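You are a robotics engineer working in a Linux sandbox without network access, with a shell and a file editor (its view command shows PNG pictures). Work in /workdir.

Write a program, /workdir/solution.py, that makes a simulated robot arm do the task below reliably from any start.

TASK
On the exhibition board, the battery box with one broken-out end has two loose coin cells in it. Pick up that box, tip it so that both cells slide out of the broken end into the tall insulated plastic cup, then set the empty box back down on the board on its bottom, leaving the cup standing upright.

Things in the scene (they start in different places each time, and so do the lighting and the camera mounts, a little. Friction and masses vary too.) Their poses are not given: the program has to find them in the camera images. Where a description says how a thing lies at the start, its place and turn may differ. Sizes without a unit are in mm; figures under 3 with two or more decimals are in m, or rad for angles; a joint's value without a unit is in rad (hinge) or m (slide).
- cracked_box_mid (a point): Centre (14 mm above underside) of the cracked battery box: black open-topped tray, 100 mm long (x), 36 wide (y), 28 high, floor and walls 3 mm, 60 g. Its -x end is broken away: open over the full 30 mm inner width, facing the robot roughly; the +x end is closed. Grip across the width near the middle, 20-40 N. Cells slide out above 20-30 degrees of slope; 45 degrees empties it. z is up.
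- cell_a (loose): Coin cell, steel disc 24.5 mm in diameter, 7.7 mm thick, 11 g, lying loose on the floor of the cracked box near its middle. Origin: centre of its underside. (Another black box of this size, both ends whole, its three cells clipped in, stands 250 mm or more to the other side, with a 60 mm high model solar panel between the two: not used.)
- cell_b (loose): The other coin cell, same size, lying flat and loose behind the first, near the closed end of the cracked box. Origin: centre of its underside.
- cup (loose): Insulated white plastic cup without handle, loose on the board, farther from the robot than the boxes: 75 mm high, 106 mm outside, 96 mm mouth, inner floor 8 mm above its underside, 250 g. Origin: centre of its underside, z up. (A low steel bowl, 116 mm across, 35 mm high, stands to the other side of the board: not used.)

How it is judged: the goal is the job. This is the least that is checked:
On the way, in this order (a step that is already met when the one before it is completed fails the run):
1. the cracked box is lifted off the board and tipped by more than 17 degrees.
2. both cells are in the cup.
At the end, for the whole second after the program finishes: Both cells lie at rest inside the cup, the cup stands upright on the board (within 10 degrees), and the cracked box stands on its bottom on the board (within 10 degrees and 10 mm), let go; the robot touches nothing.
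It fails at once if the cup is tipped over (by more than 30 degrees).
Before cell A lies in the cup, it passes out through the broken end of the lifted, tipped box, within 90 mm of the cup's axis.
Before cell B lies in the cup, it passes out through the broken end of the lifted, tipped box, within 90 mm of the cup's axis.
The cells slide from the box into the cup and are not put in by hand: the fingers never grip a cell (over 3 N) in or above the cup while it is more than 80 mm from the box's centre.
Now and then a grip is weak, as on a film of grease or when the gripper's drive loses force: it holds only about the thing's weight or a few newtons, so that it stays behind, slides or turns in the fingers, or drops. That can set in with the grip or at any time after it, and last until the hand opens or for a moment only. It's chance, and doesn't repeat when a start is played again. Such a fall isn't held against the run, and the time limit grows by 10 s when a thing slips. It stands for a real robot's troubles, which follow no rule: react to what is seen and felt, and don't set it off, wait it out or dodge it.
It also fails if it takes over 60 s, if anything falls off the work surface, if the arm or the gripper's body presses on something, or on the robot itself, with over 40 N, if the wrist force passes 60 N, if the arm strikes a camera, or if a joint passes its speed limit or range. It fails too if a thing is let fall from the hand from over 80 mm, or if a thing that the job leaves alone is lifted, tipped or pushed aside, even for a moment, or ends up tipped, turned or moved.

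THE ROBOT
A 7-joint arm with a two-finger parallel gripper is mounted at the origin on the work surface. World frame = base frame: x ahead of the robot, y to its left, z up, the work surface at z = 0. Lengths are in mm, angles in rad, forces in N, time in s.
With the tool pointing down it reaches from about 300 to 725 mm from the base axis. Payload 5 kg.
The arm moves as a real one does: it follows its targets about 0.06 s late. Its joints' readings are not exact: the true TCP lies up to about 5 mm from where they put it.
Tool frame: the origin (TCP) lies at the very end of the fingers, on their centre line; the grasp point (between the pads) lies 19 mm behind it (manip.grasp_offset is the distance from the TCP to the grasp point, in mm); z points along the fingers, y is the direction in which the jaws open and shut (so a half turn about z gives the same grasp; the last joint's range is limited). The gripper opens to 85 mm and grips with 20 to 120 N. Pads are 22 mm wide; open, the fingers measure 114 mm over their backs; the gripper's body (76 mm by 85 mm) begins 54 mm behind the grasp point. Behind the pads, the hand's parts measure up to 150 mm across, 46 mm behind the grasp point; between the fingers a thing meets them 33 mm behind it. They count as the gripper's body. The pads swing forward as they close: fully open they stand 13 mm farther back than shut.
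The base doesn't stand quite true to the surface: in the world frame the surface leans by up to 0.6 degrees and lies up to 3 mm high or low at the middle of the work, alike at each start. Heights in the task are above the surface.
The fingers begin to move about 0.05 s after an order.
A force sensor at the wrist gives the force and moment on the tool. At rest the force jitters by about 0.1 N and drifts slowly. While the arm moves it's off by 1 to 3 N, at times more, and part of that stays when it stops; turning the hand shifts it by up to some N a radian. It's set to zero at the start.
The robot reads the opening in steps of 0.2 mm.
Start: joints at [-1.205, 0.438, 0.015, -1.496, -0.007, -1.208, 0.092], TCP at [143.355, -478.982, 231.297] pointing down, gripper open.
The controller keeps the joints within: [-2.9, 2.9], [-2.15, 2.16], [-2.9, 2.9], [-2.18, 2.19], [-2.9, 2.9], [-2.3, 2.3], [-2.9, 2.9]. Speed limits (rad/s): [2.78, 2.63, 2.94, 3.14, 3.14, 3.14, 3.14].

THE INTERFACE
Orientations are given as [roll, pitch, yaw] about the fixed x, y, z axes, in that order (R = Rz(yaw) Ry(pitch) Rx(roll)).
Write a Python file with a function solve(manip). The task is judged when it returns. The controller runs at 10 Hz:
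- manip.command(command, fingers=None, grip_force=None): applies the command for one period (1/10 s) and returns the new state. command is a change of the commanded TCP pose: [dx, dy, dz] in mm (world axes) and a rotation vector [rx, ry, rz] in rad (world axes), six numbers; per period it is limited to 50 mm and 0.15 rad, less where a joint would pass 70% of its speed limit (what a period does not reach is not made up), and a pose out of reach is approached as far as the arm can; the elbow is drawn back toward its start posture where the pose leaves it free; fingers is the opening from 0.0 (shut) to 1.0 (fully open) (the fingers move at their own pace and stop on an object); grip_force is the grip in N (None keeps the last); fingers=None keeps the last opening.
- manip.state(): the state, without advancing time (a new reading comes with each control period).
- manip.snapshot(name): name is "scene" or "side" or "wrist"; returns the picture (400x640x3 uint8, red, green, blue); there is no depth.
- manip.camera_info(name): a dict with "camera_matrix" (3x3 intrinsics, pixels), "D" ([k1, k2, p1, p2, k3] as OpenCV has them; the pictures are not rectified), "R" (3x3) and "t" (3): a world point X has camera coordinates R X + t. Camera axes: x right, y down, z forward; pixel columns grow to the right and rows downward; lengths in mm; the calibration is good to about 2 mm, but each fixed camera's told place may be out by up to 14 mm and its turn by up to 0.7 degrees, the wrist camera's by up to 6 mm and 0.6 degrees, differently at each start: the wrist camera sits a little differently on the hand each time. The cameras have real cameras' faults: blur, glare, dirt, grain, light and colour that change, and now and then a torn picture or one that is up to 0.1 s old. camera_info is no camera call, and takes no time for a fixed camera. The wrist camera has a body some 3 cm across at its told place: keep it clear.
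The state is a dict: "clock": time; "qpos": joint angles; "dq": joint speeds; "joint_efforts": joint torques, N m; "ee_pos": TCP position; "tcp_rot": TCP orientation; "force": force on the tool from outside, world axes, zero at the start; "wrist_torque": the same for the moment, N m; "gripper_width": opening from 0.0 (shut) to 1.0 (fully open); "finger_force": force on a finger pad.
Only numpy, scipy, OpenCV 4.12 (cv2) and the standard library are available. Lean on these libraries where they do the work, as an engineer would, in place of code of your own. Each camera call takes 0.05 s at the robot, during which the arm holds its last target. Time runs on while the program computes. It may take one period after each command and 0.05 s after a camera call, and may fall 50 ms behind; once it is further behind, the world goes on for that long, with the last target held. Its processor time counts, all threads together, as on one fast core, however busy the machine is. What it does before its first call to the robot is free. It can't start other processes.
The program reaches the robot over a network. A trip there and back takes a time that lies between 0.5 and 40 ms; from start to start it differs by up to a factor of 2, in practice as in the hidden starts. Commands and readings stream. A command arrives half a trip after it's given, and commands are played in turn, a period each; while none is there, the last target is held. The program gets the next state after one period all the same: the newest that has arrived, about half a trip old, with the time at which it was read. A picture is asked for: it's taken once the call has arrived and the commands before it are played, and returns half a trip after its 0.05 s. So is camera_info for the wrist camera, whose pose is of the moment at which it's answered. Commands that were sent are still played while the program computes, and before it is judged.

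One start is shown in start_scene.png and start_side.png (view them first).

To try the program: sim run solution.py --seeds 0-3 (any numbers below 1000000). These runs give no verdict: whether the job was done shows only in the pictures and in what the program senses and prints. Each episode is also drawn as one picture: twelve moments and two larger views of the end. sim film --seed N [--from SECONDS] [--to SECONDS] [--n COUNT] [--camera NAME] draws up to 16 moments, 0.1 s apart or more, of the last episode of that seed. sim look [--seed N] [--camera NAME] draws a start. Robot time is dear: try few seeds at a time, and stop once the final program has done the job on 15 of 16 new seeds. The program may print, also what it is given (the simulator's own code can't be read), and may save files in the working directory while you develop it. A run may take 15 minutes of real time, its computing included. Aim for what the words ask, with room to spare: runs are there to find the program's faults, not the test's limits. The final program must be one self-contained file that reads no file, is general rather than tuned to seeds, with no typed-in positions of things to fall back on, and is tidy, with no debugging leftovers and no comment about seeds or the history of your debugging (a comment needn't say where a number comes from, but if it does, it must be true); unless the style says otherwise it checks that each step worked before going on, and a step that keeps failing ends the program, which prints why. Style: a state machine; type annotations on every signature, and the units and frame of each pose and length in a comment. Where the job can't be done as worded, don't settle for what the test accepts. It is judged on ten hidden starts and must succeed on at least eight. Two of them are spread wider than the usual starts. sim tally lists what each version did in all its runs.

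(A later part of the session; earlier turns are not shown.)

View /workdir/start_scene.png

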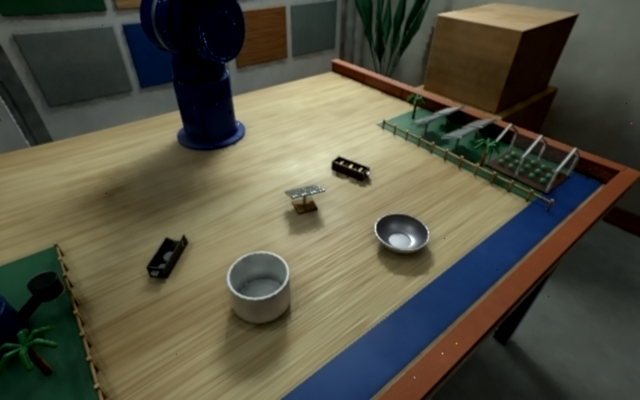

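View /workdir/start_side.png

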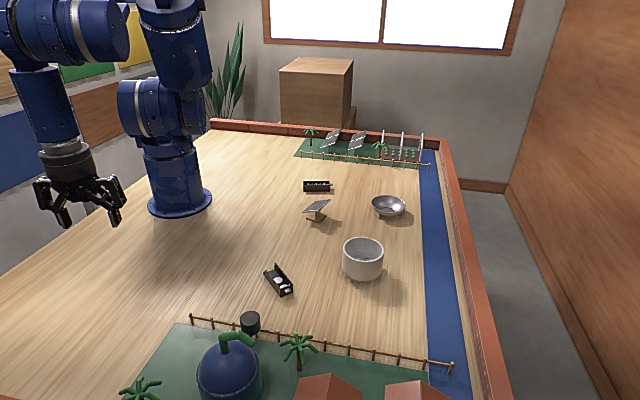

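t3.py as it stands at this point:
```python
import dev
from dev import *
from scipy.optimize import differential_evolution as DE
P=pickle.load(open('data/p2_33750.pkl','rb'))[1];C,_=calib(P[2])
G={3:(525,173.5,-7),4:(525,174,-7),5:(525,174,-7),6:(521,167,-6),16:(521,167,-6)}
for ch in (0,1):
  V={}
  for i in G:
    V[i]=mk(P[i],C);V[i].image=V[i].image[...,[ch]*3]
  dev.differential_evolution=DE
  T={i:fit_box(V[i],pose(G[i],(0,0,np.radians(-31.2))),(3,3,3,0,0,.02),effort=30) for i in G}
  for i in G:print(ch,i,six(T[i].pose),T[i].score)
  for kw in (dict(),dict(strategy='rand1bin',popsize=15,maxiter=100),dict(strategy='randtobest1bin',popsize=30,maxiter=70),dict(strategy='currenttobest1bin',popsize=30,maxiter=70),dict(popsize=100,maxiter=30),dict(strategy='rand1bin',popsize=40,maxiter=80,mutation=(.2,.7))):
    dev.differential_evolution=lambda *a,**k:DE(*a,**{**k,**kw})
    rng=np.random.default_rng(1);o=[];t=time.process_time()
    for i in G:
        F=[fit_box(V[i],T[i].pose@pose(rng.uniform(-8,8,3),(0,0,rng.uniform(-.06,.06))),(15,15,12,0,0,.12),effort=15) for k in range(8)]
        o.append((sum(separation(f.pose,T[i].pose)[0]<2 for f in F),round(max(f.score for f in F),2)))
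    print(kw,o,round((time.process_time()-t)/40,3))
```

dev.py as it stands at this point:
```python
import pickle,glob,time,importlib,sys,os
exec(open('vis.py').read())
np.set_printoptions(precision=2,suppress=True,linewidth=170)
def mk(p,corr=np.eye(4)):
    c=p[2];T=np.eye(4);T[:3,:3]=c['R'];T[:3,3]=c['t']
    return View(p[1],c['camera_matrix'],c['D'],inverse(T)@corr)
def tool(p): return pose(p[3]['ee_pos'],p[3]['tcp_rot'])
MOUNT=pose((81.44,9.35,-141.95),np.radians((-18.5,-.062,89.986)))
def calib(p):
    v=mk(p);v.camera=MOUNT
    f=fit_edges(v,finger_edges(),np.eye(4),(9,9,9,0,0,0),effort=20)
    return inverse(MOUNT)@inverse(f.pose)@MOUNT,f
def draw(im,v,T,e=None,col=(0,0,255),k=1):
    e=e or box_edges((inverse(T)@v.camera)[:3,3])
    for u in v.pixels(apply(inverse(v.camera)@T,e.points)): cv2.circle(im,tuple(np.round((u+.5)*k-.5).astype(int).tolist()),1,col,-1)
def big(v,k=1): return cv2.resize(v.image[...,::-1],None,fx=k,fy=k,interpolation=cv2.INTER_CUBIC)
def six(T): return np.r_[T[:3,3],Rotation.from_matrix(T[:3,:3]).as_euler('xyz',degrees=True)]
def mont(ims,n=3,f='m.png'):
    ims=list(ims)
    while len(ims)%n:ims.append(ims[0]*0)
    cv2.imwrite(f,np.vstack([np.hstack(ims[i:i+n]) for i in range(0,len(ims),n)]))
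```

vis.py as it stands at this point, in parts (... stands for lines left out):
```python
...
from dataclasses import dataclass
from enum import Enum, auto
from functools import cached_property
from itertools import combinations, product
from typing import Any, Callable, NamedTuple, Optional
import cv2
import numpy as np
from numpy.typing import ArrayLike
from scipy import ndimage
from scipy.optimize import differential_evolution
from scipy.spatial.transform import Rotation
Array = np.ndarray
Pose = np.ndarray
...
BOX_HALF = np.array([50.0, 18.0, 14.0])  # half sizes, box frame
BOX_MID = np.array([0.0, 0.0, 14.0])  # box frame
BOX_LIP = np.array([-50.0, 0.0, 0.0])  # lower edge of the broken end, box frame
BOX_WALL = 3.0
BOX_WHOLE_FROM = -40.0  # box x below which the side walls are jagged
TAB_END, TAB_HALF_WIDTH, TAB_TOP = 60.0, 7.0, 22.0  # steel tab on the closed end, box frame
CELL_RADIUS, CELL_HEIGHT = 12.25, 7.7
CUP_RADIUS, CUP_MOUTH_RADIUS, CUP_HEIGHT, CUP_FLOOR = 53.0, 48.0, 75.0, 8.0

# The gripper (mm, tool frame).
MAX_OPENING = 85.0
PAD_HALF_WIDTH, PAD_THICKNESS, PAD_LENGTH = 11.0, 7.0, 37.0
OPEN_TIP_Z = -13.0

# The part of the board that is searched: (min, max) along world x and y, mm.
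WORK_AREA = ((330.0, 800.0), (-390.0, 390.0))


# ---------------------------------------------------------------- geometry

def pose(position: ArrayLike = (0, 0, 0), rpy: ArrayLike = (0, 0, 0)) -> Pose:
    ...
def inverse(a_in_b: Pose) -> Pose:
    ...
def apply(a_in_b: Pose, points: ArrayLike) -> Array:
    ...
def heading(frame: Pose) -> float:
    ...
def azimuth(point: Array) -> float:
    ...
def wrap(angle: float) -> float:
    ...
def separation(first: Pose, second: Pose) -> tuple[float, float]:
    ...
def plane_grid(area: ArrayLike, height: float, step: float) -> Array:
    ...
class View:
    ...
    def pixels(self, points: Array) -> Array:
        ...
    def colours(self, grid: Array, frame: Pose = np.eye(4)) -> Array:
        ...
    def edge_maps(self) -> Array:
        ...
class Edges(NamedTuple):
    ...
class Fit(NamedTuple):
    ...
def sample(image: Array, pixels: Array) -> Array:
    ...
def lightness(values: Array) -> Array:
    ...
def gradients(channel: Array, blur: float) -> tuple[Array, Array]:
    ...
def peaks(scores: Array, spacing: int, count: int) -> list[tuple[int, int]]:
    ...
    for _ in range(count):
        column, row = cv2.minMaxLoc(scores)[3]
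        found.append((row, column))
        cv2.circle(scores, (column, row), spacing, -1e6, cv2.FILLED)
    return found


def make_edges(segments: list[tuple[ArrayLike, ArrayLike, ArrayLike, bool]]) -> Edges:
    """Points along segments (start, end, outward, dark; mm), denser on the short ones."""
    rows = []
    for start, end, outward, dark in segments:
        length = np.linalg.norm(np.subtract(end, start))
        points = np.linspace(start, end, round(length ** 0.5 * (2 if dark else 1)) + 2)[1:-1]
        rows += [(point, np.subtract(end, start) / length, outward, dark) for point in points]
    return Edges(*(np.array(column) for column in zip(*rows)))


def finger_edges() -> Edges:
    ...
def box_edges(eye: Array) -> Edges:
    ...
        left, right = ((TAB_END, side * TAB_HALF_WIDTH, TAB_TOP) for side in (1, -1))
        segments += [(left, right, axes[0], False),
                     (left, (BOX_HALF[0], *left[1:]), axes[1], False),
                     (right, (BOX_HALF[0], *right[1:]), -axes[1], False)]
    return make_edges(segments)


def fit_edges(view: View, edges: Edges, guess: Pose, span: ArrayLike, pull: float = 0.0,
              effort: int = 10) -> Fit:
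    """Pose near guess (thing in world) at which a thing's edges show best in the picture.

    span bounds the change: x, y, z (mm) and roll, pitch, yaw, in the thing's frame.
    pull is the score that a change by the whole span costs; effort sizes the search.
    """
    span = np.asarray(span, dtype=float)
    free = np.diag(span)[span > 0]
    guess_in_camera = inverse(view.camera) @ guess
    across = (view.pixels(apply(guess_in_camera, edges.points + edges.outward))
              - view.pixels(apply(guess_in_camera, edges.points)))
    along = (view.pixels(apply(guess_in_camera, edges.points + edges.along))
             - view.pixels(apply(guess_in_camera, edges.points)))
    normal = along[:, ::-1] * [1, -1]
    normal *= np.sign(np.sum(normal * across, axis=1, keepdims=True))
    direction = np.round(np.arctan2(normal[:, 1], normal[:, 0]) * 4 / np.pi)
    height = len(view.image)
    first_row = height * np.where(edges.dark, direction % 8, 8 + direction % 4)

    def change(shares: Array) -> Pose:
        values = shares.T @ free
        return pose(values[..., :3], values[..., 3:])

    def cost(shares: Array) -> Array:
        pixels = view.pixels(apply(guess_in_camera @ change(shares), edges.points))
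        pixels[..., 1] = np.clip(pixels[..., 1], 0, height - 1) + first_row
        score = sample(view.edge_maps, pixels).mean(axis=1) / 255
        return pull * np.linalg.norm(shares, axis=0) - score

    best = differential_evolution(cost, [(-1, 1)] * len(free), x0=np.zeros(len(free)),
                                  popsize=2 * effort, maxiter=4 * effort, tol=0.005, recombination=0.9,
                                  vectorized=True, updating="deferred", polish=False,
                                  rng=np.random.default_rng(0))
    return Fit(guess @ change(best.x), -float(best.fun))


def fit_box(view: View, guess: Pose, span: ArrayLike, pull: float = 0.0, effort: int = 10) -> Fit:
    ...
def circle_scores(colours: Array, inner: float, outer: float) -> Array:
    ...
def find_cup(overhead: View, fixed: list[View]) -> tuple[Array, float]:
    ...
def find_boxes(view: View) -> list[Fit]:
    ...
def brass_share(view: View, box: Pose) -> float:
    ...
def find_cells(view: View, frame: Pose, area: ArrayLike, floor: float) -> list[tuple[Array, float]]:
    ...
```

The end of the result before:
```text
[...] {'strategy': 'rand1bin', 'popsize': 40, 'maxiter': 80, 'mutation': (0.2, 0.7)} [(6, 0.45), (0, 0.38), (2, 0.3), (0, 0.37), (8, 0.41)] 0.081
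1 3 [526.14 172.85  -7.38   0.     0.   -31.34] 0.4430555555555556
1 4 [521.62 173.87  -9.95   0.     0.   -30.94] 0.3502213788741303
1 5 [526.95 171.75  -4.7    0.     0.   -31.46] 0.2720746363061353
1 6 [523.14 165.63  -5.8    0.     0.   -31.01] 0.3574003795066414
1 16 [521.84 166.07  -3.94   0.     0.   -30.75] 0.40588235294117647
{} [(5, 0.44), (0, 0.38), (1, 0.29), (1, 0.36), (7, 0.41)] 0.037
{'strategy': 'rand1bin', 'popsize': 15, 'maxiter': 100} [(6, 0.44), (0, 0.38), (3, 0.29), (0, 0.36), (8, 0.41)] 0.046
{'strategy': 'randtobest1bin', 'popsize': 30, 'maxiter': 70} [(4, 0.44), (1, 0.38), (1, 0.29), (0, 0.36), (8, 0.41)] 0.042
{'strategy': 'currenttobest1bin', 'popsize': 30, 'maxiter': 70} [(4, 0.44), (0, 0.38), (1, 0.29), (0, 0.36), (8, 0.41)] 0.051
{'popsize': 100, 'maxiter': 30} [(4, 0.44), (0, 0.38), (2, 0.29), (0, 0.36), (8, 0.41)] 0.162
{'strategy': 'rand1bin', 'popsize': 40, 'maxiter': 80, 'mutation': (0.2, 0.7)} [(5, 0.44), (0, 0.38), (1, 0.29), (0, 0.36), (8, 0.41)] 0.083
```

```bash
cd /workdir; python3 - <<'E'
s=open('vis.py').read()
a=s.index('def make_edges');b=s.index('def fit_edges')
s=s[:a]+'''def edge(start: ArrayLike, end: ArrayLike, outward: ArrayLike, dark: bool, count: int) -> list[tuple]:
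    """count rows of Edges along a straight edge (mm, the thing's frame)."""
    along = np.subtract(end, start) / np.linalg.norm(np.subtract(end, start))
    return [(point, along, outward, dark) for point in np.linspace(start, end, count + 2)[1:-1]]


def finger_edges() -> Edges:
    """Outline of the fully open pads as the wrist camera sees it (tool frame)."""
    rows = []
    for side in (-1, 1):
        near = np.array([PAD_HALF_WIDTH, side * MAX_OPENING / 2, OPEN_TIP_Z])
        far = near * [-1, 1, 1]
        rows += edge(near, near + [0, side * PAD_THICKNESS, 0], (1, 0, 1), True, 8)
        rows += edge(near, far, (0, -side, 1), True, 12)
        rows += edge(far, far - [0, 0, PAD_LENGTH / 2], (-1, -side, 0), True, 8)
    return Edges(*map(np.array, zip(*rows)))


def box_edges(eye: Array) -> Edges:
    """Edges of the cracked box that show from the point eye (box frame, mm).

    The rim gets most of the points: the glossy sides mirror the board and fade into it.
    """
    axes, rows = np.eye(3), []
    for (i, j), sign_i, sign_j in product(combinations(range(3), 2), (-1, 1), (-1, 1)):
        outward = sign_i * axes[i] + sign_j * axes[j]
        middle, half = BOX_MID + outward * (BOX_HALF - EDGE_BLEED), axes[3 - i - j] * BOX_HALF
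        start, end = middle - half, middle + half
        on_outline = np.count_nonzero((eye - middle) * outward > 0) == 1
        if outward[0] < 0:  # at the broken end only the floor has a straight edge
            if on_outline and outward[2] != 0:
                start[2] = end[2] = min(middle[2], BOX_WALL)
                rows += edge(start, end, outward, True, 12)
            continue
        start[0] = max(start[0], BOX_WHOLE_FROM)
        count = 20 if outward[0] == 0 else 12
        if outward[2] > 0 and eye[2] > middle[2]:
            level = outward * [1, 1, 0]
            rows += edge(start, end, level, True, count)
            rows += edge(start - BOX_WALL * level, end - BOX_WALL * level, level, False, count // 3)
        elif on_outline:
            rows += edge(start, end, outward, True, count // 3)
    if eye[2] > TAB_TOP:
        left, right = ((TAB_END, side * TAB_HALF_WIDTH, TAB_TOP) for side in (1, -1))
        rows += edge(left, right, axes[0], False, 4)
        rows += edge(left, (BOX_HALF[0], *left[1:]), axes[1], False, 4)
        rows += edge(right, (BOX_HALF[0], *right[1:]), -axes[1], False, 4)
    return Edges(*map(np.array, zip(*rows)))


'''+s[b:]
s=s.replace('''# The part of the board''','''EDGE_BLEED = 0.3  # mm by which the bright board seems to eat into a dark outline

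# The part of the board''')
s=s.replace("popsize=2 * effort, maxiter=4 * effort,","strategy=\"rand1bin\", popsize=effort, maxiter=5 * effort,")
open('vis.py','w').write(s)
E
sed -i 's/^  for kw in .*/  for kw in (dict(),):/' t3.py; python3 t3.py
cat > ctl.py <<'E'


# ---------------------------------------------------------------- robot

PERIOD = 0.1
POINTING_DOWN = pose(rpy=(np.pi, 0, 0))
SURVEY_POSE = pose((440, 0, 330), (np.pi, -0.40, 0))
GRIP_FORCE = 38.0


class StepFailed(Exception):
    pass


class GripLost(Exception):
    pass


class Robot:
    def __init__(self, manip: Any) -> None:
        self.manip = manip
        self.state = manip.state()
        self.target = self.tool
        self.least_opening = -1.0
        self.correction = np.eye(4)
        self.mount = inverse(self.tool) @ self.look("wrist").camera

    @property
    def tool(self) -> Pose:
        return pose(self.state["ee_pos"], self.state["tcp_rot"])

    @property
    def opening(self) -> float:
        return self.state["gripper_width"] * MAX_OPENING

    def look(self, name: str = "wrist") -> View:
        image, info = self.manip.snapshot(name), self.manip.camera_info(name)
        world_in_camera = np.eye(4)
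        world_in_camera[:3, :3], world_in_camera[:3, 3] = info["R"], info["t"]
        camera = inverse(world_in_camera) @ (self.correction if name == "wrist" else np.eye(4))
        return View(image, info["camera_matrix"], info["D"], camera)

    def calibrate(self) -> None:
        view = self.look()
        view.camera = self.mount
        pads = fit_edges(view, finger_edges(), np.eye(4), (9, 9, 9, 0, 0, 0), effort=20)
        print('pads', pads.pose[:3,3], pads.score)
        step = inverse(self.mount) @ inverse(pads.pose) @ self.mount
        self.mount, self.correction = self.mount @ step, self.correction @ step

    def step(self, target: Pose, opening: Optional[float] = None) -> None:
        turn = Rotation.from_matrix(target[:3, :3] @ self.target[:3, :3].T).as_rotvec()
        self.state = self.manip.command(np.r_[target[:3, 3] - self.target[:3, 3], turn],
                                        fingers=None if opening is None else opening / MAX_OPENING, grip_force=GRIP_FORCE)
        self.target = target
        if self.opening < self.least_opening:
            raise GripLost

    def wait(self, seconds: float, opening: Optional[float] = None) -> None:
        for _ in range(round(seconds / PERIOD)):
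            self.step(self.target, opening)

    def follow(self, path: Callable[[float], Pose], seconds: float) -> None:
        for u in np.linspace(0, 1, int(np.ceil(seconds / PERIOD)) + 1)[1:]:
            self.step(path(u ** 3 * (10 - 15 * u + 6 * u * u)))

    def move(self, goal: Pose, acceleration: float = 700.0, settle: float = 0.3) -> None:
        ends = []
        for end in (self.target, goal):
            roll, pitch, yaw = Rotation.from_matrix(end[:3, :3]).as_euler("xyz")
            ahead = azimuth(end[:3, 3])
            ends.append(np.r_[end[:3, 3], roll % (2 * np.pi), pitch, ahead + wrap(yaw - ahead)])
        change = ends[1] - ends[0]
        length = max(np.linalg.norm(change[:3]), 250 * np.linalg.norm(change[3:]))
        seconds = max(0.5, np.sqrt(5.8 * length / acceleration), np.linalg.norm(change[:3]) / 250, np.linalg.norm(change[3:]) / 0.72)
        self.follow(lambda share: pose(*np.split(ends[0] + share * change, 2)), seconds)
        self.wait(settle)
        if settle: print('  moved', round(self.state['clock'],1), self.tool[:3,3]-goal[:3,3], self.state['qpos'])

    def look_down_on(self, point: Array, yaw: float, distance: float) -> View:
        camera = pose(point + [0, 0, distance], (np.pi, 0, yaw - np.pi / 2))
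        self.move(camera @ inverse(self.mount), settle=0.4)
        return self.look()


def six(T): return np.r_[T[:3,3],Rotation.from_matrix(T[:3,:3]).as_euler('xyz',degrees=True)]
def solve(manip):
    np.set_printoptions(precision=2,suppress=True,linewidth=170)
    r = Robot(manip)
    fixed = [r.look('scene'), r.look('side')]
    r.move(SURVEY_POSE)
    r.calibrate()
    v = r.look()
    cup, sc = find_cup(v, fixed); print('cup', cup, sc)
    B = find_boxes(v)
    cs = lambda v,T: np.array([c[1] for c in find_cells(v,T,((-50,38),(-4,4)),3)])
    for b in B: print(six(b.pose), round(b.score,2), brass_share(v,b.pose), cs(v,b.pose))
    box = max(B, key=lambda b: b.score + cs(v,b.pose)[1]-cs(v,b.pose)[2]).pose
    v = r.look_down_on(box[:3,3], heading(box), 230)
    f = fit_box(v, box, (12,12,12,0,0,.12), effort=20); box = f.pose
    print('box', six(box), f.score, cs(v,box))
    H = inverse(pose((4,0,9))@POINTING_DOWN)
    r.step(r.target, 60)
    r.move(box@pose((0,0,35))@inverse(H), settle=0)
    r.move(box@inverse(H), 300)
    r.wait(.7, 0); r.least_opening = 28
    print('grip', r.opening, r.state['finger_force'], r.state['force'])
    def track(H, span=(15,0,15,0,.6,0), pull=.1):
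        v = r.look(); v.camera = r.mount
        f = fit_box(v, H, span, pull, 15)
        print('track', six(f.pose), round(f.score,2), cs(v,f.pose), round(r.state['finger_force'],1)); return f.pose
    H = track(H, (5,1.5,5,0,0,0), 0)
    G = r.tool; box = G@H
    r.move(pose((0,0,95))@G, settle=.1); track(H)
    az = azimuth(cup); hp = az + 1.4*np.sign(wrap(heading(box)-az))
    def pour(t):
        z = max(64, 90-32*np.tan(t))
        return pose(cup+[0,0,z],(0,0,hp))@pose((12,0,0),(0,-t,0))@pose(-BOX_LIP)@inverse(H)
    r.move(pour(0)); track(H)
    r.follow(lambda s: pour(.8*s), 2.6); r.wait(.3); track(H)
    r.follow(lambda s: pour(.8*(1-s)), 1.5); track(H)
    r.move(pose((0,0,95))@G, settle=0); track(H)
    r.move(pose((0,0,5))@G, 300)
    f0 = r.state['force'][2]
    for k in range(40):
        r.step(pose((0,0,-.35))@r.target)
        if r.state['force'][2]-f0>3: break
    print('down', k, r.tool[2,3]-G[2,3], r.state['force'])
    r.least_opening=-1
    r.wait(.5, 60)
    r.move(pose((0,0,95))@G, settle=0); r.step(r.target,85)
    v = r.look_down_on(box[:3,3], heading(box), 230)
    f = fit_box(v, box, (12,12,12,0,0,.12), effort=20)
    print('box', six(box), six(f.pose), f.score, cs(v,f.pose))
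    r.move(pose((0,0,40))@r.target, settle=0)
    v = r.look_down_on(cup, az, 280)
    print(find_cup(v, fixed), find_cells(v,pose(cup),((-42,42),(-42,42)),8))
E
cat > rec.py <<'E'


_solve = solve
def solve(manip):
    import pickle
    LOG=[];PICS=[]
    class M:
        grasp_offset=manip.grasp_offset
        def state(s): return manip.state()
        def command(s,*a,**k): LOG.append(manip.command(*a,**k)); return LOG[-1]
        def snapshot(s,n): s.im=manip.snapshot(n); return s.im
        def camera_info(s,n):
            c=manip.camera_info(n); PICS.append((n,s.im,c,manip.state())); return c
    name=f'data/TAG_{int(abs(manip.camera_info("scene")["t"][0])*100)}.pkl'; print(name)
    try: _solve(M())
    finally: pickle.dump((LOG,PICS),open(name,'wb'))
E
cat vis.py ctl.py rec.py | sed s/TAG/p3/ > probe3.py; sim run probe3.py --seeds 1-4
```

```text
0 3 [526.4  172.82  -6.89   0.     0.   -31.66] 0.43806479113384483
0 4 [526.79 171.53  -7.91   0.     0.   -30.07] 0.37104072398190047
0 5 [525.42 171.38  -9.9    0.     0.   -30.37] 0.2966440422322775
0 6 [523.45 165.3   -5.12   0.     0.   -30.64] 0.3728129713423831
0 16 [522.14 165.86  -3.27   0.     0.   -30.42] 0.4214555052790347
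{} [(2, 0.44), (0, 0.38), (3, 0.3), (8, 0.38), (8, 0.42)] 0.04
1 3 [526.23 172.88  -6.32   0.     0.   -31.55] 0.4359335038363172
1 4 [526.81 171.6   -8.39   0.     0.   -30.05] 0.3725867269984917
1 5 [525.58 171.19  -9.14   0.     0.   -30.17] 0.2919683257918552
1 6 [523.57 165.46  -5.02   0.     0.   -31.11] 0.37854449472096535
1 16 [522.24 165.96  -3.11   0.     0.   -30.68] 0.41787330316742083
{} [(2, 0.44), (0, 0.39), (0, 0.29), (6, 0.38), (8, 0.42)] 0.039
seed 1: ran (27.87 s, 0.4 s of it while the program computed)
  peaks (forces smoothed over 0.04 s; joint_speed as a share of its limit): {'wrist_N': 29.79, 'joint_speed': 0.69}
  printed:
    data/p3_35601.pkl
      moved 2.9 [-0.33 -0.58  0.49] [-0.12 -0.13  0.24 -1.97 -0.02 -0.9   0.13]
    pads [-4.11 -2.96 -1.9 ] 0.6177871148459383
    cup [ 672. -158.    0.] 0.7605878710746765
    [ 518.22 -166.8     0.      0.      0.     47.06] 0.49 0.0 [0.72 0.65 0.32 0.26]
    [484.71 209.48   0.     0.     0.     3.3 ] 0.44 0.008223684210526315 [0.42 0.32 0.29 0.28]
    [ 356.08 -148.82    0.      0.      0.     41.72] 0.41 0.0 [0.16 0.14 0.12 0.12]
    [359.49 206.9    0.     0.     0.   -47.64] 0.34 0.0 [0.26 0.2  0.15 0.07]
    [511.     5.81   0.     0.     0.   -78.27] 0.34 0.023026315789473683 [0.31 0.24 0.24 0.22]
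      moved 5.4 [ 0.08 -0.36  1.05] [-0.61  0.62  0.15 -1.73  0.33 -0.74 -1.55]
    box [ 517.73 -167.47   -5.37    0.      0.     45.66] 0.5158141517476557 [0.93 0.88 0.36 0.25]
      moved 7.8 [-0.71  0.2  -0.05] [-0.22  0.84 -0.01 -1.55  0.02 -0.75 -1.03]
    grip 35.162529274004676 38.06459963321686 [-4.36  7.41 23.98]
    track [  -3.5    -0.02    9.25 -180.      0.      0.  ] 0.44 [0.88 0.65 0.32 0.22] 38.1
      moved 9.6 [-0.2   0.19  1.7 ] [-0.23  0.68  0.01 -1.51 -0.   -0.95 -1.02]
    track [  -3.5    -0.02    9.25 -180.      0.      0.  ] 0.48 [0.88 0.64 0.31 0.3 ] 38.0
      moved 11.3 [ 0.52  1.48 -0.18] [-0.18  1.01  0.28 -0.82 -0.24 -1.34 -1.14]
    track [  -3.5    -0.02    9.25 -180.      0.      0.  ] 0.46 [0.88 0.61 0.33 0.28] 38.0
    track [  -3.93   -0.02    9.48 -180.      0.01    0.  ] 0.53 [0.34 0.27 0.23 0.23] 38.3
    track [  -3.5    -0.02    9.25 -180.      0.      0.  ] 0.46 [0.33 0.28 0.26 0.25] 38.3
    track [  -3.5    -0.02    9.25 -180.      0.      0.  ] 0.47 [0.33 0.29 0.26 0.24] 38.3
      moved 19.1 [-0.17  0.11  0.83] [-0.24  0.82  0.01 -1.56 -0.01 -0.76 -1.01]
    down 17 0.15548021805251988 [-1.02  4.3   6.84]
      moved 23.7 [1.47 1.56 2.73] [-0.63  0.61  0.18 -1.76  0.32 -0.71 -1.52]
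    box [ 517.18 -166.92   -6.03    0.11    0.03   45.56] [ 516.08 -167.48   -6.67    0.11    0.03   45.64] 0.5184143222506393 [0.33 0.25 0.24 0.21]
      moved 26.4 [-1.33  0.64 -1.08] [ 0.    0.75 -0.22 -1.44  0.19 -0.66 -0.04]
    (array([ 676., -162.,    0.]), 0.7577853202819824) [(array([ 694.8, -152.8,    8. ]), 0.6592798233032227), (array([ 666.8, -180. ,    8. ]), 0.6496971845626831), (array([ 690. , -177.6,    8. ]), 0.2663705050945282), (array([ 641.2, -171.2,    8. ]), 0.24369403719902039)]
seed 2: ran (29.08 s, 0.37 s of it while the program computed)
  peaks (forces smoothed over 0.04 s; joint_speed as a share of its limit): {'wrist_N': 9.64, 'joint_speed': 0.65}
  printed:
    data/p3_33057.pkl
      moved 2.8 [-0.37 -0.54  0.47] [-0.12 -0.13  0.24 -1.97 -0.02 -0.9   0.13]
    pads [-5.9   1.98 -0.35] 0.6011904761904762
    cup [ 650. -122.    0.] 0.8177103400230408
    [ 466.42 -135.4     0.      0.      0.    -12.34] 0.46 0.21875 [0.54 0.54 0.49 0.26]
    [530.21 200.86   0.     0.     0.   -22.53] 0.43 0.0 [0.79 0.79 0.19 0.17]
    [ 355.79 -159.29    0.      0.      0.     43.58] 0.39 0.0 [0.27 0.27 0.23 0.12]
    [351.71 165.36   0.     0.     0.    -4.08] 0.33 0.006578947368421052 [0.25 0.21 0.18 0.15]
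    [678.   198.65   0.     0.     0.   -16.55] 0.31 0.0 [0.48 0.29 0.2  0.05]
      moved 5.3 [ 0.45 -0.35  1.32] [ 0.61  0.62  0.07 -1.92 -0.66 -0.54  1.62]
    box [531.35 202.73  -4.46   0.     0.   -22.46] 0.463768115942029 [0.88 0.83 0.32 0.22]
      moved 7.7 [ 0.52 -0.18  1.37] [ 0.3   0.82  0.22 -1.55 -0.23 -0.79  1.  ]
    grip 34.97142857142857 38.70267391204834 [-1.61  0.36  5.02]
    track [  -3.45    0.25    8.87 -180.      0.      0.  ] 0.41 [0.81 0.61 0.27 0.22] 38.7
      moved 9.5 [ 0.33 -0.02  0.72] [ 0.34  0.69  0.16 -1.46 -0.12 -0.99  0.92]
    track [  -3.49    0.25    8.94 -180.     -0.07    0.  ] 0.46 [0.82 0.6  0.28 0.21] 38.0
      moved 11.8 [ 0.88  0.08 -1.5 ] [-0.24  0.97  0.06 -0.92 -0.05 -1.25  1.39]
    track [  -3.45    0.25    8.87 -180.      0.      0.  ] 0.33 [0.85 0.62 0.44 0.26] 38.0
    track [  -3.67    0.25    8.89 -180.     -0.19    0.  ] 0.3 [0.21 0.2  0.1  0.09] 38.9
    track [  -3.45    0.25    8.87 -180.      0.      0.  ] 0.33 [0.43 0.28 0.25 0.2 ] 38.8
    track [  -3.57    0.25    8.88 -180.     -0.19    0.  ] 0.46 [0.26 0.26 0.22 0.15] 38.9
      moved 20.2 [-1.14 -0.82  0.48] [ 0.34  0.83  0.15 -1.52 -0.16 -0.8   0.95]
    down 16 0.007116292351103226 [-2.71  0.2  10.6 ]
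      moved 24.7 [0.61 1.89 1.5 ] [ 0.85  0.74 -0.25 -1.77 -0.23 -0.5   1.27]
    box [532.02 202.07  -3.74   0.03  -0.09 -22.46] [532.24 199.94  -3.47   0.03  -0.09 -22.85] 0.46517476555839726 [0.29 0.26 0.17 0.15]
      moved 27.6 [0.2  0.31 0.59] [-0.12  0.6   0.05 -1.67 -0.12 -0.55  0.19]
    (array([ 654., -124.,    0.]), 0.7905671000480652) [(array([ 670.4, -148. ,    8. ]), 0.5924727320671082), (array([656.8, -95.2,   8. ]), 0.4376402795314789), (array([ 647.2, -151.2,    8. ]), 0.32631000876426697), (array([ 680.8, -100.8,    8. ]), 0.23999835550785065)]
seed 3: ran (29.64 s, 0.47 s of it while the program computed)
  peaks (forces smoothed over 0.04 s; joint_speed as a share of its limit): {'wrist_N': 12.3, 'joint_speed': 0.6}
  printed:
    data/p3_33215.pkl
      moved 2.8 [-0.33 -0.55  0.51] [-0.12 -0.13  0.24 -1.97 -0.02 -0.9   0.13]
    pads [-0.68  1.22 -3.87] 0.6137254901960785
    cup [632. 166.   0.] 0.7751482129096985
    [450.43 195.6    0.     0.     0.   -26.91] 0.51 0.31661184210526316 [0.57 0.52 0.51 0.3 ]
    [ 539.16 -259.37    0.      0.      0.      7.92] 0.5 0.0 [0.62 0.56 0.2  0.11]
    [ 362.95 -161.17    0.      0.      0.     46.07] 0.37 0.0 [0.29 0.22 0.18 0.18]
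    [345.5  203.46   0.     0.     0.   112.19] 0.36 0.0 [0.4  0.2  0.17 0.1 ]
    [490.39  54.83   0.     0.     0.   -63.5 ] 0.35 0.07236842105263158 [0.52 0.27 0.19 0.18]
      moved 5.4 [ 0.51 -0.72  0.78] [-0.59  0.61  0.1  -1.76  0.27 -0.53 -0.87]
    box [ 539.86 -264.86   -6.95    0.      0.      8.14] 0.47540494458653026 [0.92 0.9  0.39 0.24]
      moved 7.7 [-0.81  0.03 -1.13] [-0.41  0.93  0.04 -1.34 -0.04 -0.88 -0.49]
    grip 35.162529274004676 37.994874715805054 [-0.73 -0.05 -1.03]
    track [  -2.35    0.09    7.54 -180.      0.      0.  ] 0.47 [0.9  0.65 0.36 0.15] 38.0
      moved 9.5 [ 0.13 -0.4   1.53] [-0.42  0.79  0.07 -1.29 -0.06 -1.06 -0.49]
    track [  -2.35    0.09    7.54 -180.      0.      0.  ] 0.53 [0.9  0.65 0.35 0.2 ] 38.0
      moved 11.7 [-0.09  1.42 -1.35] [ 0.24  0.97 -0.02 -0.94  0.01 -1.23  1.36]
    track [  -2.53    0.09    7.92 -180.     -0.09    0.  ] 0.48 [0.92 0.72 0.31 0.28] 38.0
    track [  -2.78    0.09    7.83 -180.      0.05    0.  ] 0.54 [0.34 0.34 0.3  0.2 ] 39.6
    track [  -2.35    0.09    7.54 -180.      0.      0.  ] 0.49 [0.31 0.3  0.25 0.24] 39.6
    track [  -2.35    0.09    7.54 -180.      0.      0.  ] 0.53 [0.31 0.29 0.27 0.25] 39.6
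      moved 20.1 [-1.2   0.24  0.39] [-0.49  0.89  0.18 -1.4  -0.18 -0.88 -0.4 ]
    down 21 -1.672171094341469 [-3.8   2.52 10.57]
      moved 25.1 [0.23 0.75 1.33] [-0.65  0.61  0.17 -1.78  0.21 -0.52 -0.83]
    box [ 541.12 -264.88   -5.33    0.04   -0.01    8.14] [ 538.36 -264.2   -16.29    0.04   -0.01    7.86] 0.4628303495311168 [0.5  0.32 0.3  0.26]
      moved 28.2 [-0.24 -1.17  0.63] [ 0.41  0.63 -0.08 -1.62  0.03 -0.57  0.08]
    (array([638., 166.,   0.]), 0.7624917030334473) [(array([641.2, 138.4,   8. ]), 0.6240389347076416), (array([622.8, 200.8,   8. ]), 0.3860023319721222), (array([623.6, 158.4,   8. ]), 0.3017338216304779), (array([609.2, 160. ,   8. ]), 0.2798943519592285)]
seed 4: ran (28.87 s, 0.52 s of it while the program computed)
  peaks (forces smoothed over 0.04 s; joint_speed as a share of its limit): {'wrist_N': 14.68, 'joint_speed': 0.46}
  printed:
    data/p3_33340.pkl
      moved 2.8 [-0.32 -0.52  0.51] [-0.12 -0.13  0.24 -1.97 -0.02 -0.9   0.13]
    pads [-0.72  1.26  3.52] 0.6592436974789916
    cup [666. -62.   0.] 0.6486831903457642
    [511.76 135.24   0.     0.     0.    -5.2 ] 0.51 0.0 [0.89 0.85 0.34 0.32]
    [ 438.53 -167.04    0.      0.      0.    -10.54] 0.47 0.3470394736842105 [0.51 0.42 0.36 0.22]
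    [ 410.41 -146.12    0.      0.      0.    -38.76] 0.46 0.09703947368421052 [0.42 0.32 0.18 0.17]
    [370.63 194.1    0.     0.     0.   -45.8 ] 0.4 0.0 [0.22 0.21 0.19 0.03]
    [ 319.93 -177.97    0.      0.      0.    -90.69] 0.35 0.0 [0.28 0.2  0.18 0.12]
      moved 5.2 [1.28 0.36 2.31] [ 0.61  0.58 -0.15 -2.07 -0.4  -0.24  0.97]
    box [515.1  134.82  -4.94   0.     0.    -5.08] 0.4847399829497016 [0.93 0.88 0.36 0.35]
      moved 7.6 [ 0.64 -0.17  1.38] [ 0.25  0.78  0.13 -1.65 -0.14 -0.71  0.54]
    grip 34.97142857142857 38.7271374464035 [-0.15 -0.56  5.38]
    track [  -2.97    0.1     7.72 -180.      0.      0.  ] 0.44 [0.75 0.72 0.37 0.25] 38.7
      moved 9.3 [ 0.34 -0.43  0.64] [ 0.27  0.64  0.09 -1.58 -0.07 -0.92  0.48]
    track [  -2.97    0.1     7.72 -180.      0.      0.  ] 0.49 [0.77 0.71 0.35 0.19] 38.0
      moved 11.7 [ 0.08 -2.08  1.22] [-0.12  0.91  0.41 -1.02 -0.34 -1.26 -1.07]
    track [  -3.53    0.1     9.05 -180.     -0.25    0.  ] 0.49 [0.8  0.63 0.38 0.32] 38.0
    track [  -3.44    0.1     8.66 -180.      0.15    0.  ] 0.51 [0.36 0.29 0.25 0.24] 38.9
    track [  -3.21    0.1     8.42 -180.     -0.05    0.  ] 0.48 [0.36 0.3  0.29 0.25] 38.8
    track [  -3.3     0.1     8.11 -180.     -0.28    0.  ] 0.48 [0.35 0.31 0.13 0.13] 38.8
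      moved 20.3 [-0.91 -0.72 -1.23] [ 0.38  0.83 -0.07 -1.56  0.07 -0.74  0.37]
    down 16 -0.014535653598896303 [-1.36  0.53 14.23]
      moved 24.8 [0.52 0.11 1.17] [ 0.71  0.65 -0.29 -1.97 -0.02 -0.27  0.61]
    box [516.86 134.47  -3.05   0.05  -0.18  -5.09] [515.74 132.94  -4.13   0.05  -0.18  -5.17] 0.47233589087809036 [0.4  0.36 0.23 0.22]
      moved 27.4 [ 0.16 -1.3   1.27] [ 0.02  0.65 -0.03 -1.59 -0.03 -0.58  0.11]
    (array([668., -66.,   0.]), 0.6261714100837708) [(array([694.4, -44.8,   8. ]), 0.6133688688278198), (array([ 664. , -103.2,    8. ]), 0.5952402353286743), (array([696. , -69.6,   8. ]), 0.3654109835624695), (array([ 687.2, -100. ,    8. ]), 0.2839968204498291)]
seed 1 drawn, picture: /workdir/pics/film_13_1.png
seed 2 drawn, picture: /workdir/pics/film_13_2.png
seed 3 drawn, picture: /workdir/pics/film_13_3.png
seed 4 drawn, picture: /workdir/pics/film_13_4.png
4 run
```

```bash
cd /workdir; cat > t4.py <<'E'
from dev import *
ims=[]
for f in sorted(glob.glob('data/p3*')):
    L,P=pickle.load(open(f,'rb'))
    ims+=[P[i][1][:,160:480,::-1] for i in (5,8,9,10,12,13)]
    for a,b in zip(L,L[1:]):
        if abs(b['force'][2])>12:print(f,round(b['clock'],1),b['force'],b['ee_pos'])
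mont(ims,6)
E
python3 t4.py; sim film --seed 2 --from 11.5 --to 16 --n 9 --camera scene
```

View /workdir/m.png

View /workdir/pics/film_13_2.png

```text
data/p3_33340.pkl 22.0 [-1.36  0.53 14.23] [519.9  133.96   4.67]
data/p3_35601.pkl 8.1 [-4.75  7.94 24.  ] [ 519.67 -164.4     3.22]
data/p3_35601.pkl 8.2 [-9.49  9.13 26.28] [ 519.67 -164.41    3.2 ]
data/p3_35601.pkl 8.3 [-5.46  7.73 24.14] [ 519.7  -164.42    3.23]
data/p3_35601.pkl 8.4 [-5.09  7.53 25.02] [ 519.64 -164.4     3.21]
data/p3_35601.pkl 8.5 [-4.36  7.41 23.98] [ 519.66 -164.45    3.21]
data/p3_35601.pkl 8.7 [-3.38  6.89 13.18] [ 519.63 -164.44    3.24]
picture: /workdir/pics/part_0_2.png
```

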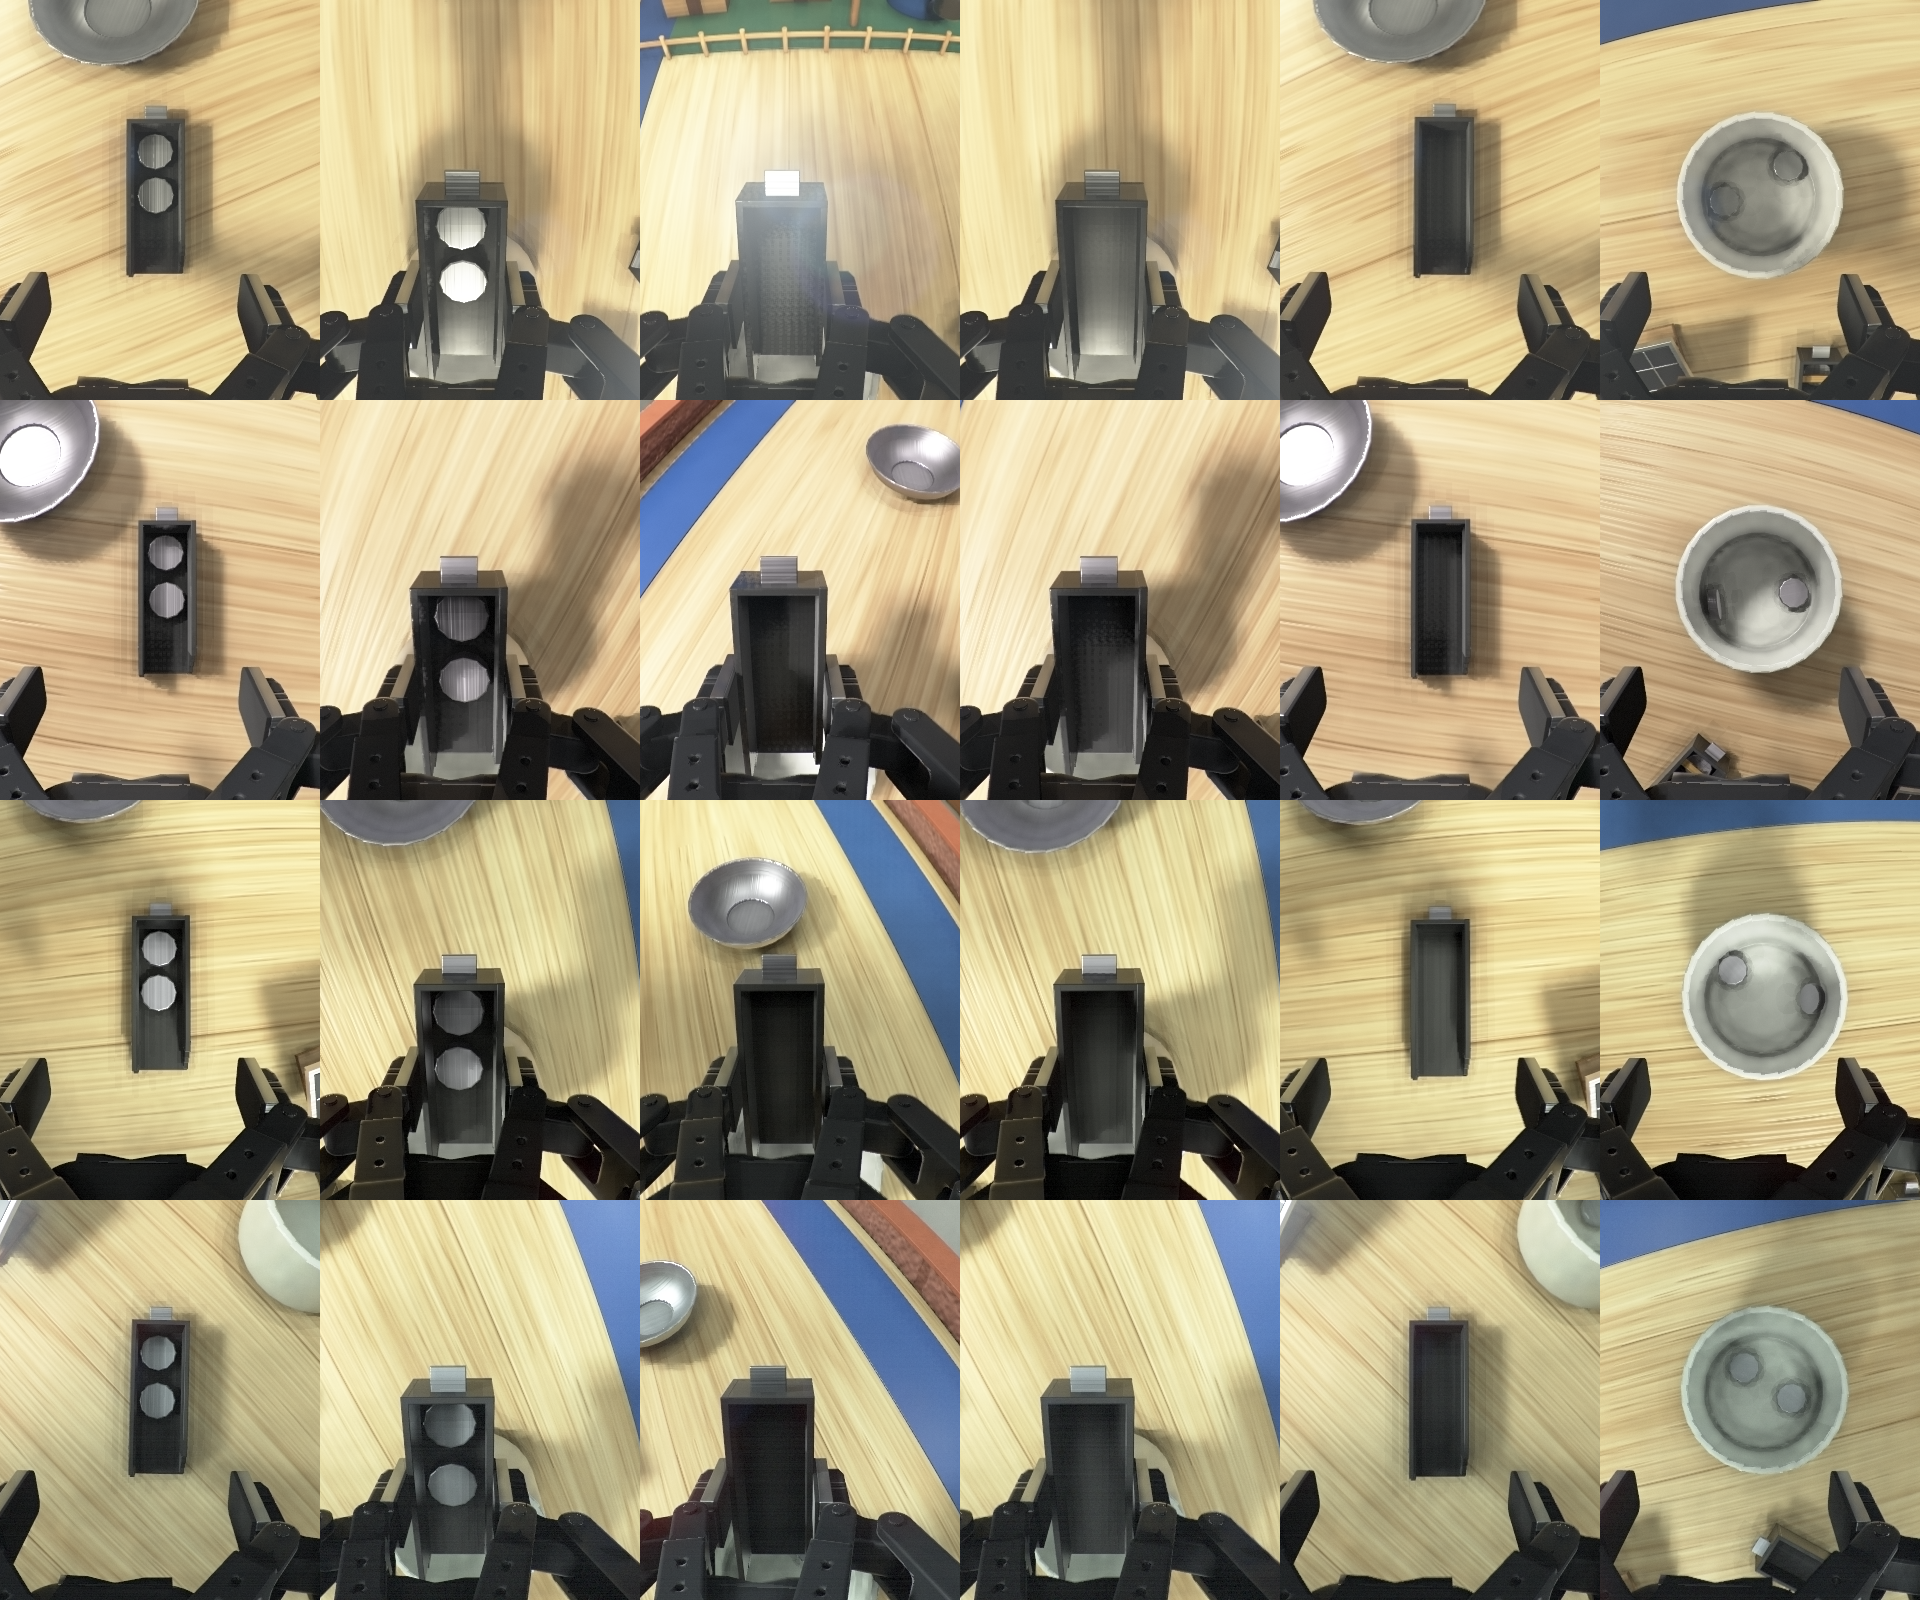

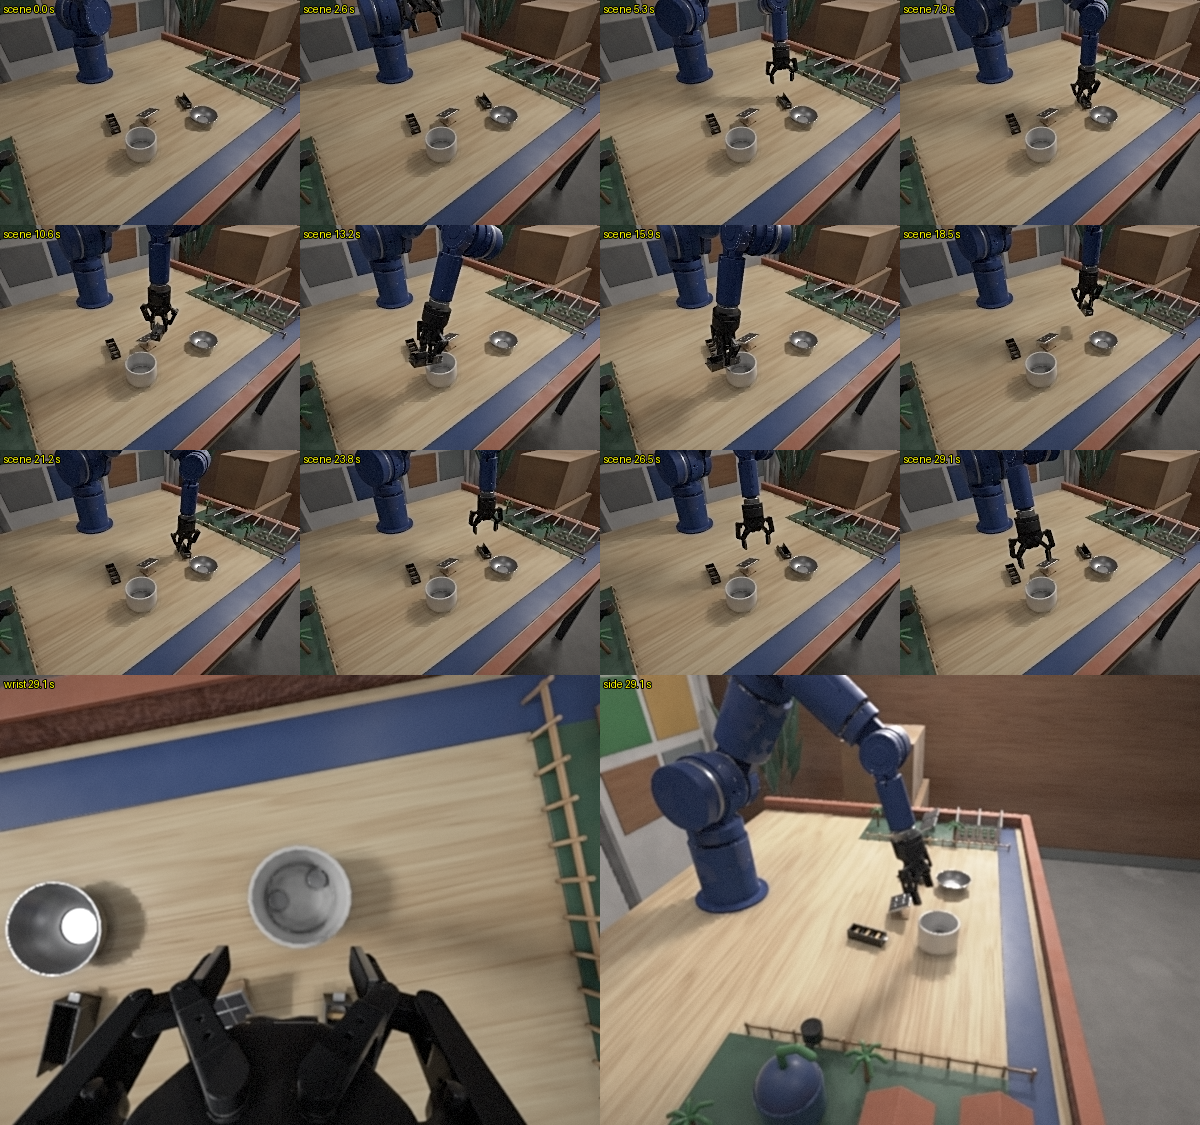

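```bash
cd /workdir; cat > t5.py <<'E'
from dev import *
for f in sorted(glob.glob('data/p3*'))+['data/p2_33750.pkl']:
    L,P=pickle.load(open(f,'rb'));p3='p3' in f
    C,_=calib(P[3 if p3 else 2]);v=mk(P[4 if p3 else 2],C)
    cs = lambda v,T: np.array([c[1] for c in find_cells(v,T,((-50,38),(-4,4)),3)])
    B=find_boxes(v);rk=[b.score+cs(v,b.pose)[1]-cs(v,b.pose)[2]-brass_share(v,b.pose) for b in B];b=B[np.argmax(rk)].pose;print(f,np.array(rk))
    t=time.process_time();print('   stray',[(c[0][:2].round(),round(c[1],2)) for c in find_cells(v,np.eye(4),WORK_AREA,0)],time.process_time()-t)
    for i in ((5,12) if p3 else (3,16)):
        v=mk(P[i],C)
        F=[fit_box(v,b@pose((0,0,14 if r%2==0 else 18),(r*np.pi/2,0,y))@pose(-BOX_MID),(14,14,9,0,0,.12),effort=20) for r in (0,1,3,2) for y in (0,np.pi)]
        print('  ',i,six(F[0].pose),np.array([x.score for x in F]),cs(v,F[0].pose))
E
python3 t5.py
```

```text
data/p3_33057.pkl [0.29 1.03 0.43 0.37 0.41]
   stray [(array([560., 191.]), 0.81), (array([534., 202.]), 0.81), (array([ 496., -141.]), 0.56), (array([ 468., -135.]), 0.56)] 0.1461217589999999
   5 [531.29 202.7   -4.69   0.     0.   -22.57] [0.46 0.44 0.55 0.6  0.55 0.6  0.53 0.44] [0.88 0.84 0.32 0.23]
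   12 [532.21 199.96  -3.84   0.     0.   -22.98] [0.47 0.43 0.53 0.57 0.53 0.57 0.53 0.46] [0.29 0.26 0.17 0.15]
data/p3_33215.pkl [0.21 0.85 0.39 0.36 0.37]
   stray [(array([ 540., -261.]), 0.65), (array([480., 182.]), 0.63), (array([ 571., -256.]), 0.59), (array([515.,  54.]), 0.58)] 0.08928007399999993
   5 [ 539.97 -264.75   -6.78    0.      0.      8.19] [0.48 0.45 0.63 0.64 0.63 0.63 0.48 0.47] [0.92 0.89 0.39 0.24]
   12 [ 539.88 -265.08   -6.83    0.      0.      7.94] [0.46 0.45 0.61 0.62 0.62 0.62 0.46 0.47] [0.42 0.3  0.22 0.17]
data/p3_33340.pkl [1.01 0.18 0.49 0.43 0.42]
   stray [(array([515., 137.]), 0.91), (array([544., 134.]), 0.85), (array([720., 186.]), 0.69), (array([ 466., -174.]), 0.56)] 0.09659468300000018
   5 [515.05 134.81  -4.91   0.     0.    -5.17] [0.48 0.46 0.54 0.57 0.54 0.57 0.53 0.46] [0.93 0.88 0.35 0.35]
   12 [515.7  132.92  -4.38   0.     0.    -5.13] [0.47 0.43 0.49 0.51 0.48 0.51 0.51 0.45] [0.4  0.36 0.23 0.21]
data/p3_35601.pkl [0.82 0.46 0.42 0.41 0.32]
   stray [(array([ 517., -167.]), 0.71), (array([ 539., -144.]), 0.68), (array([664., 117.]), 0.61), (array([550.,  -8.]), 0.6)] 0.11231705900000044
   5 [ 517.59 -167.49   -5.77    0.      0.     45.76] [0.52 0.48 0.59 0.58 0.59 0.58 0.55 0.51] [0.92 0.88 0.37 0.26]
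   12 [ 516.04 -167.54   -7.15    0.      0.     45.5 ] [0.52 0.48 0.52 0.54 0.52 0.54 0.55 0.51] [0.32 0.23 0.23 0.21]
data/p2_33750.pkl [0.87 0.44 0.4  0.44 0.3 ]
   stray [(array([528., 175.]), 0.92), (array([551., 158.]), 0.7), (array([ 507., -134.]), 0.64), (array([ 446., -141.]), 0.61)] 0.09648493200000008
   3 [526.28 172.89  -6.39   0.     0.   -31.5 ] [0.44 0.36 0.33 0.39 0.36 0.28 0.43 0.4 ] [0.91 0.85 0.35 0.17]
   16 [522.48 165.82  -2.18   0.     0.   -30.88] [0.42 0.35 0.25 0.35 0.3  0.24 0.36 0.4 ] [0.34 0.29 0.24 0.2 ]
```

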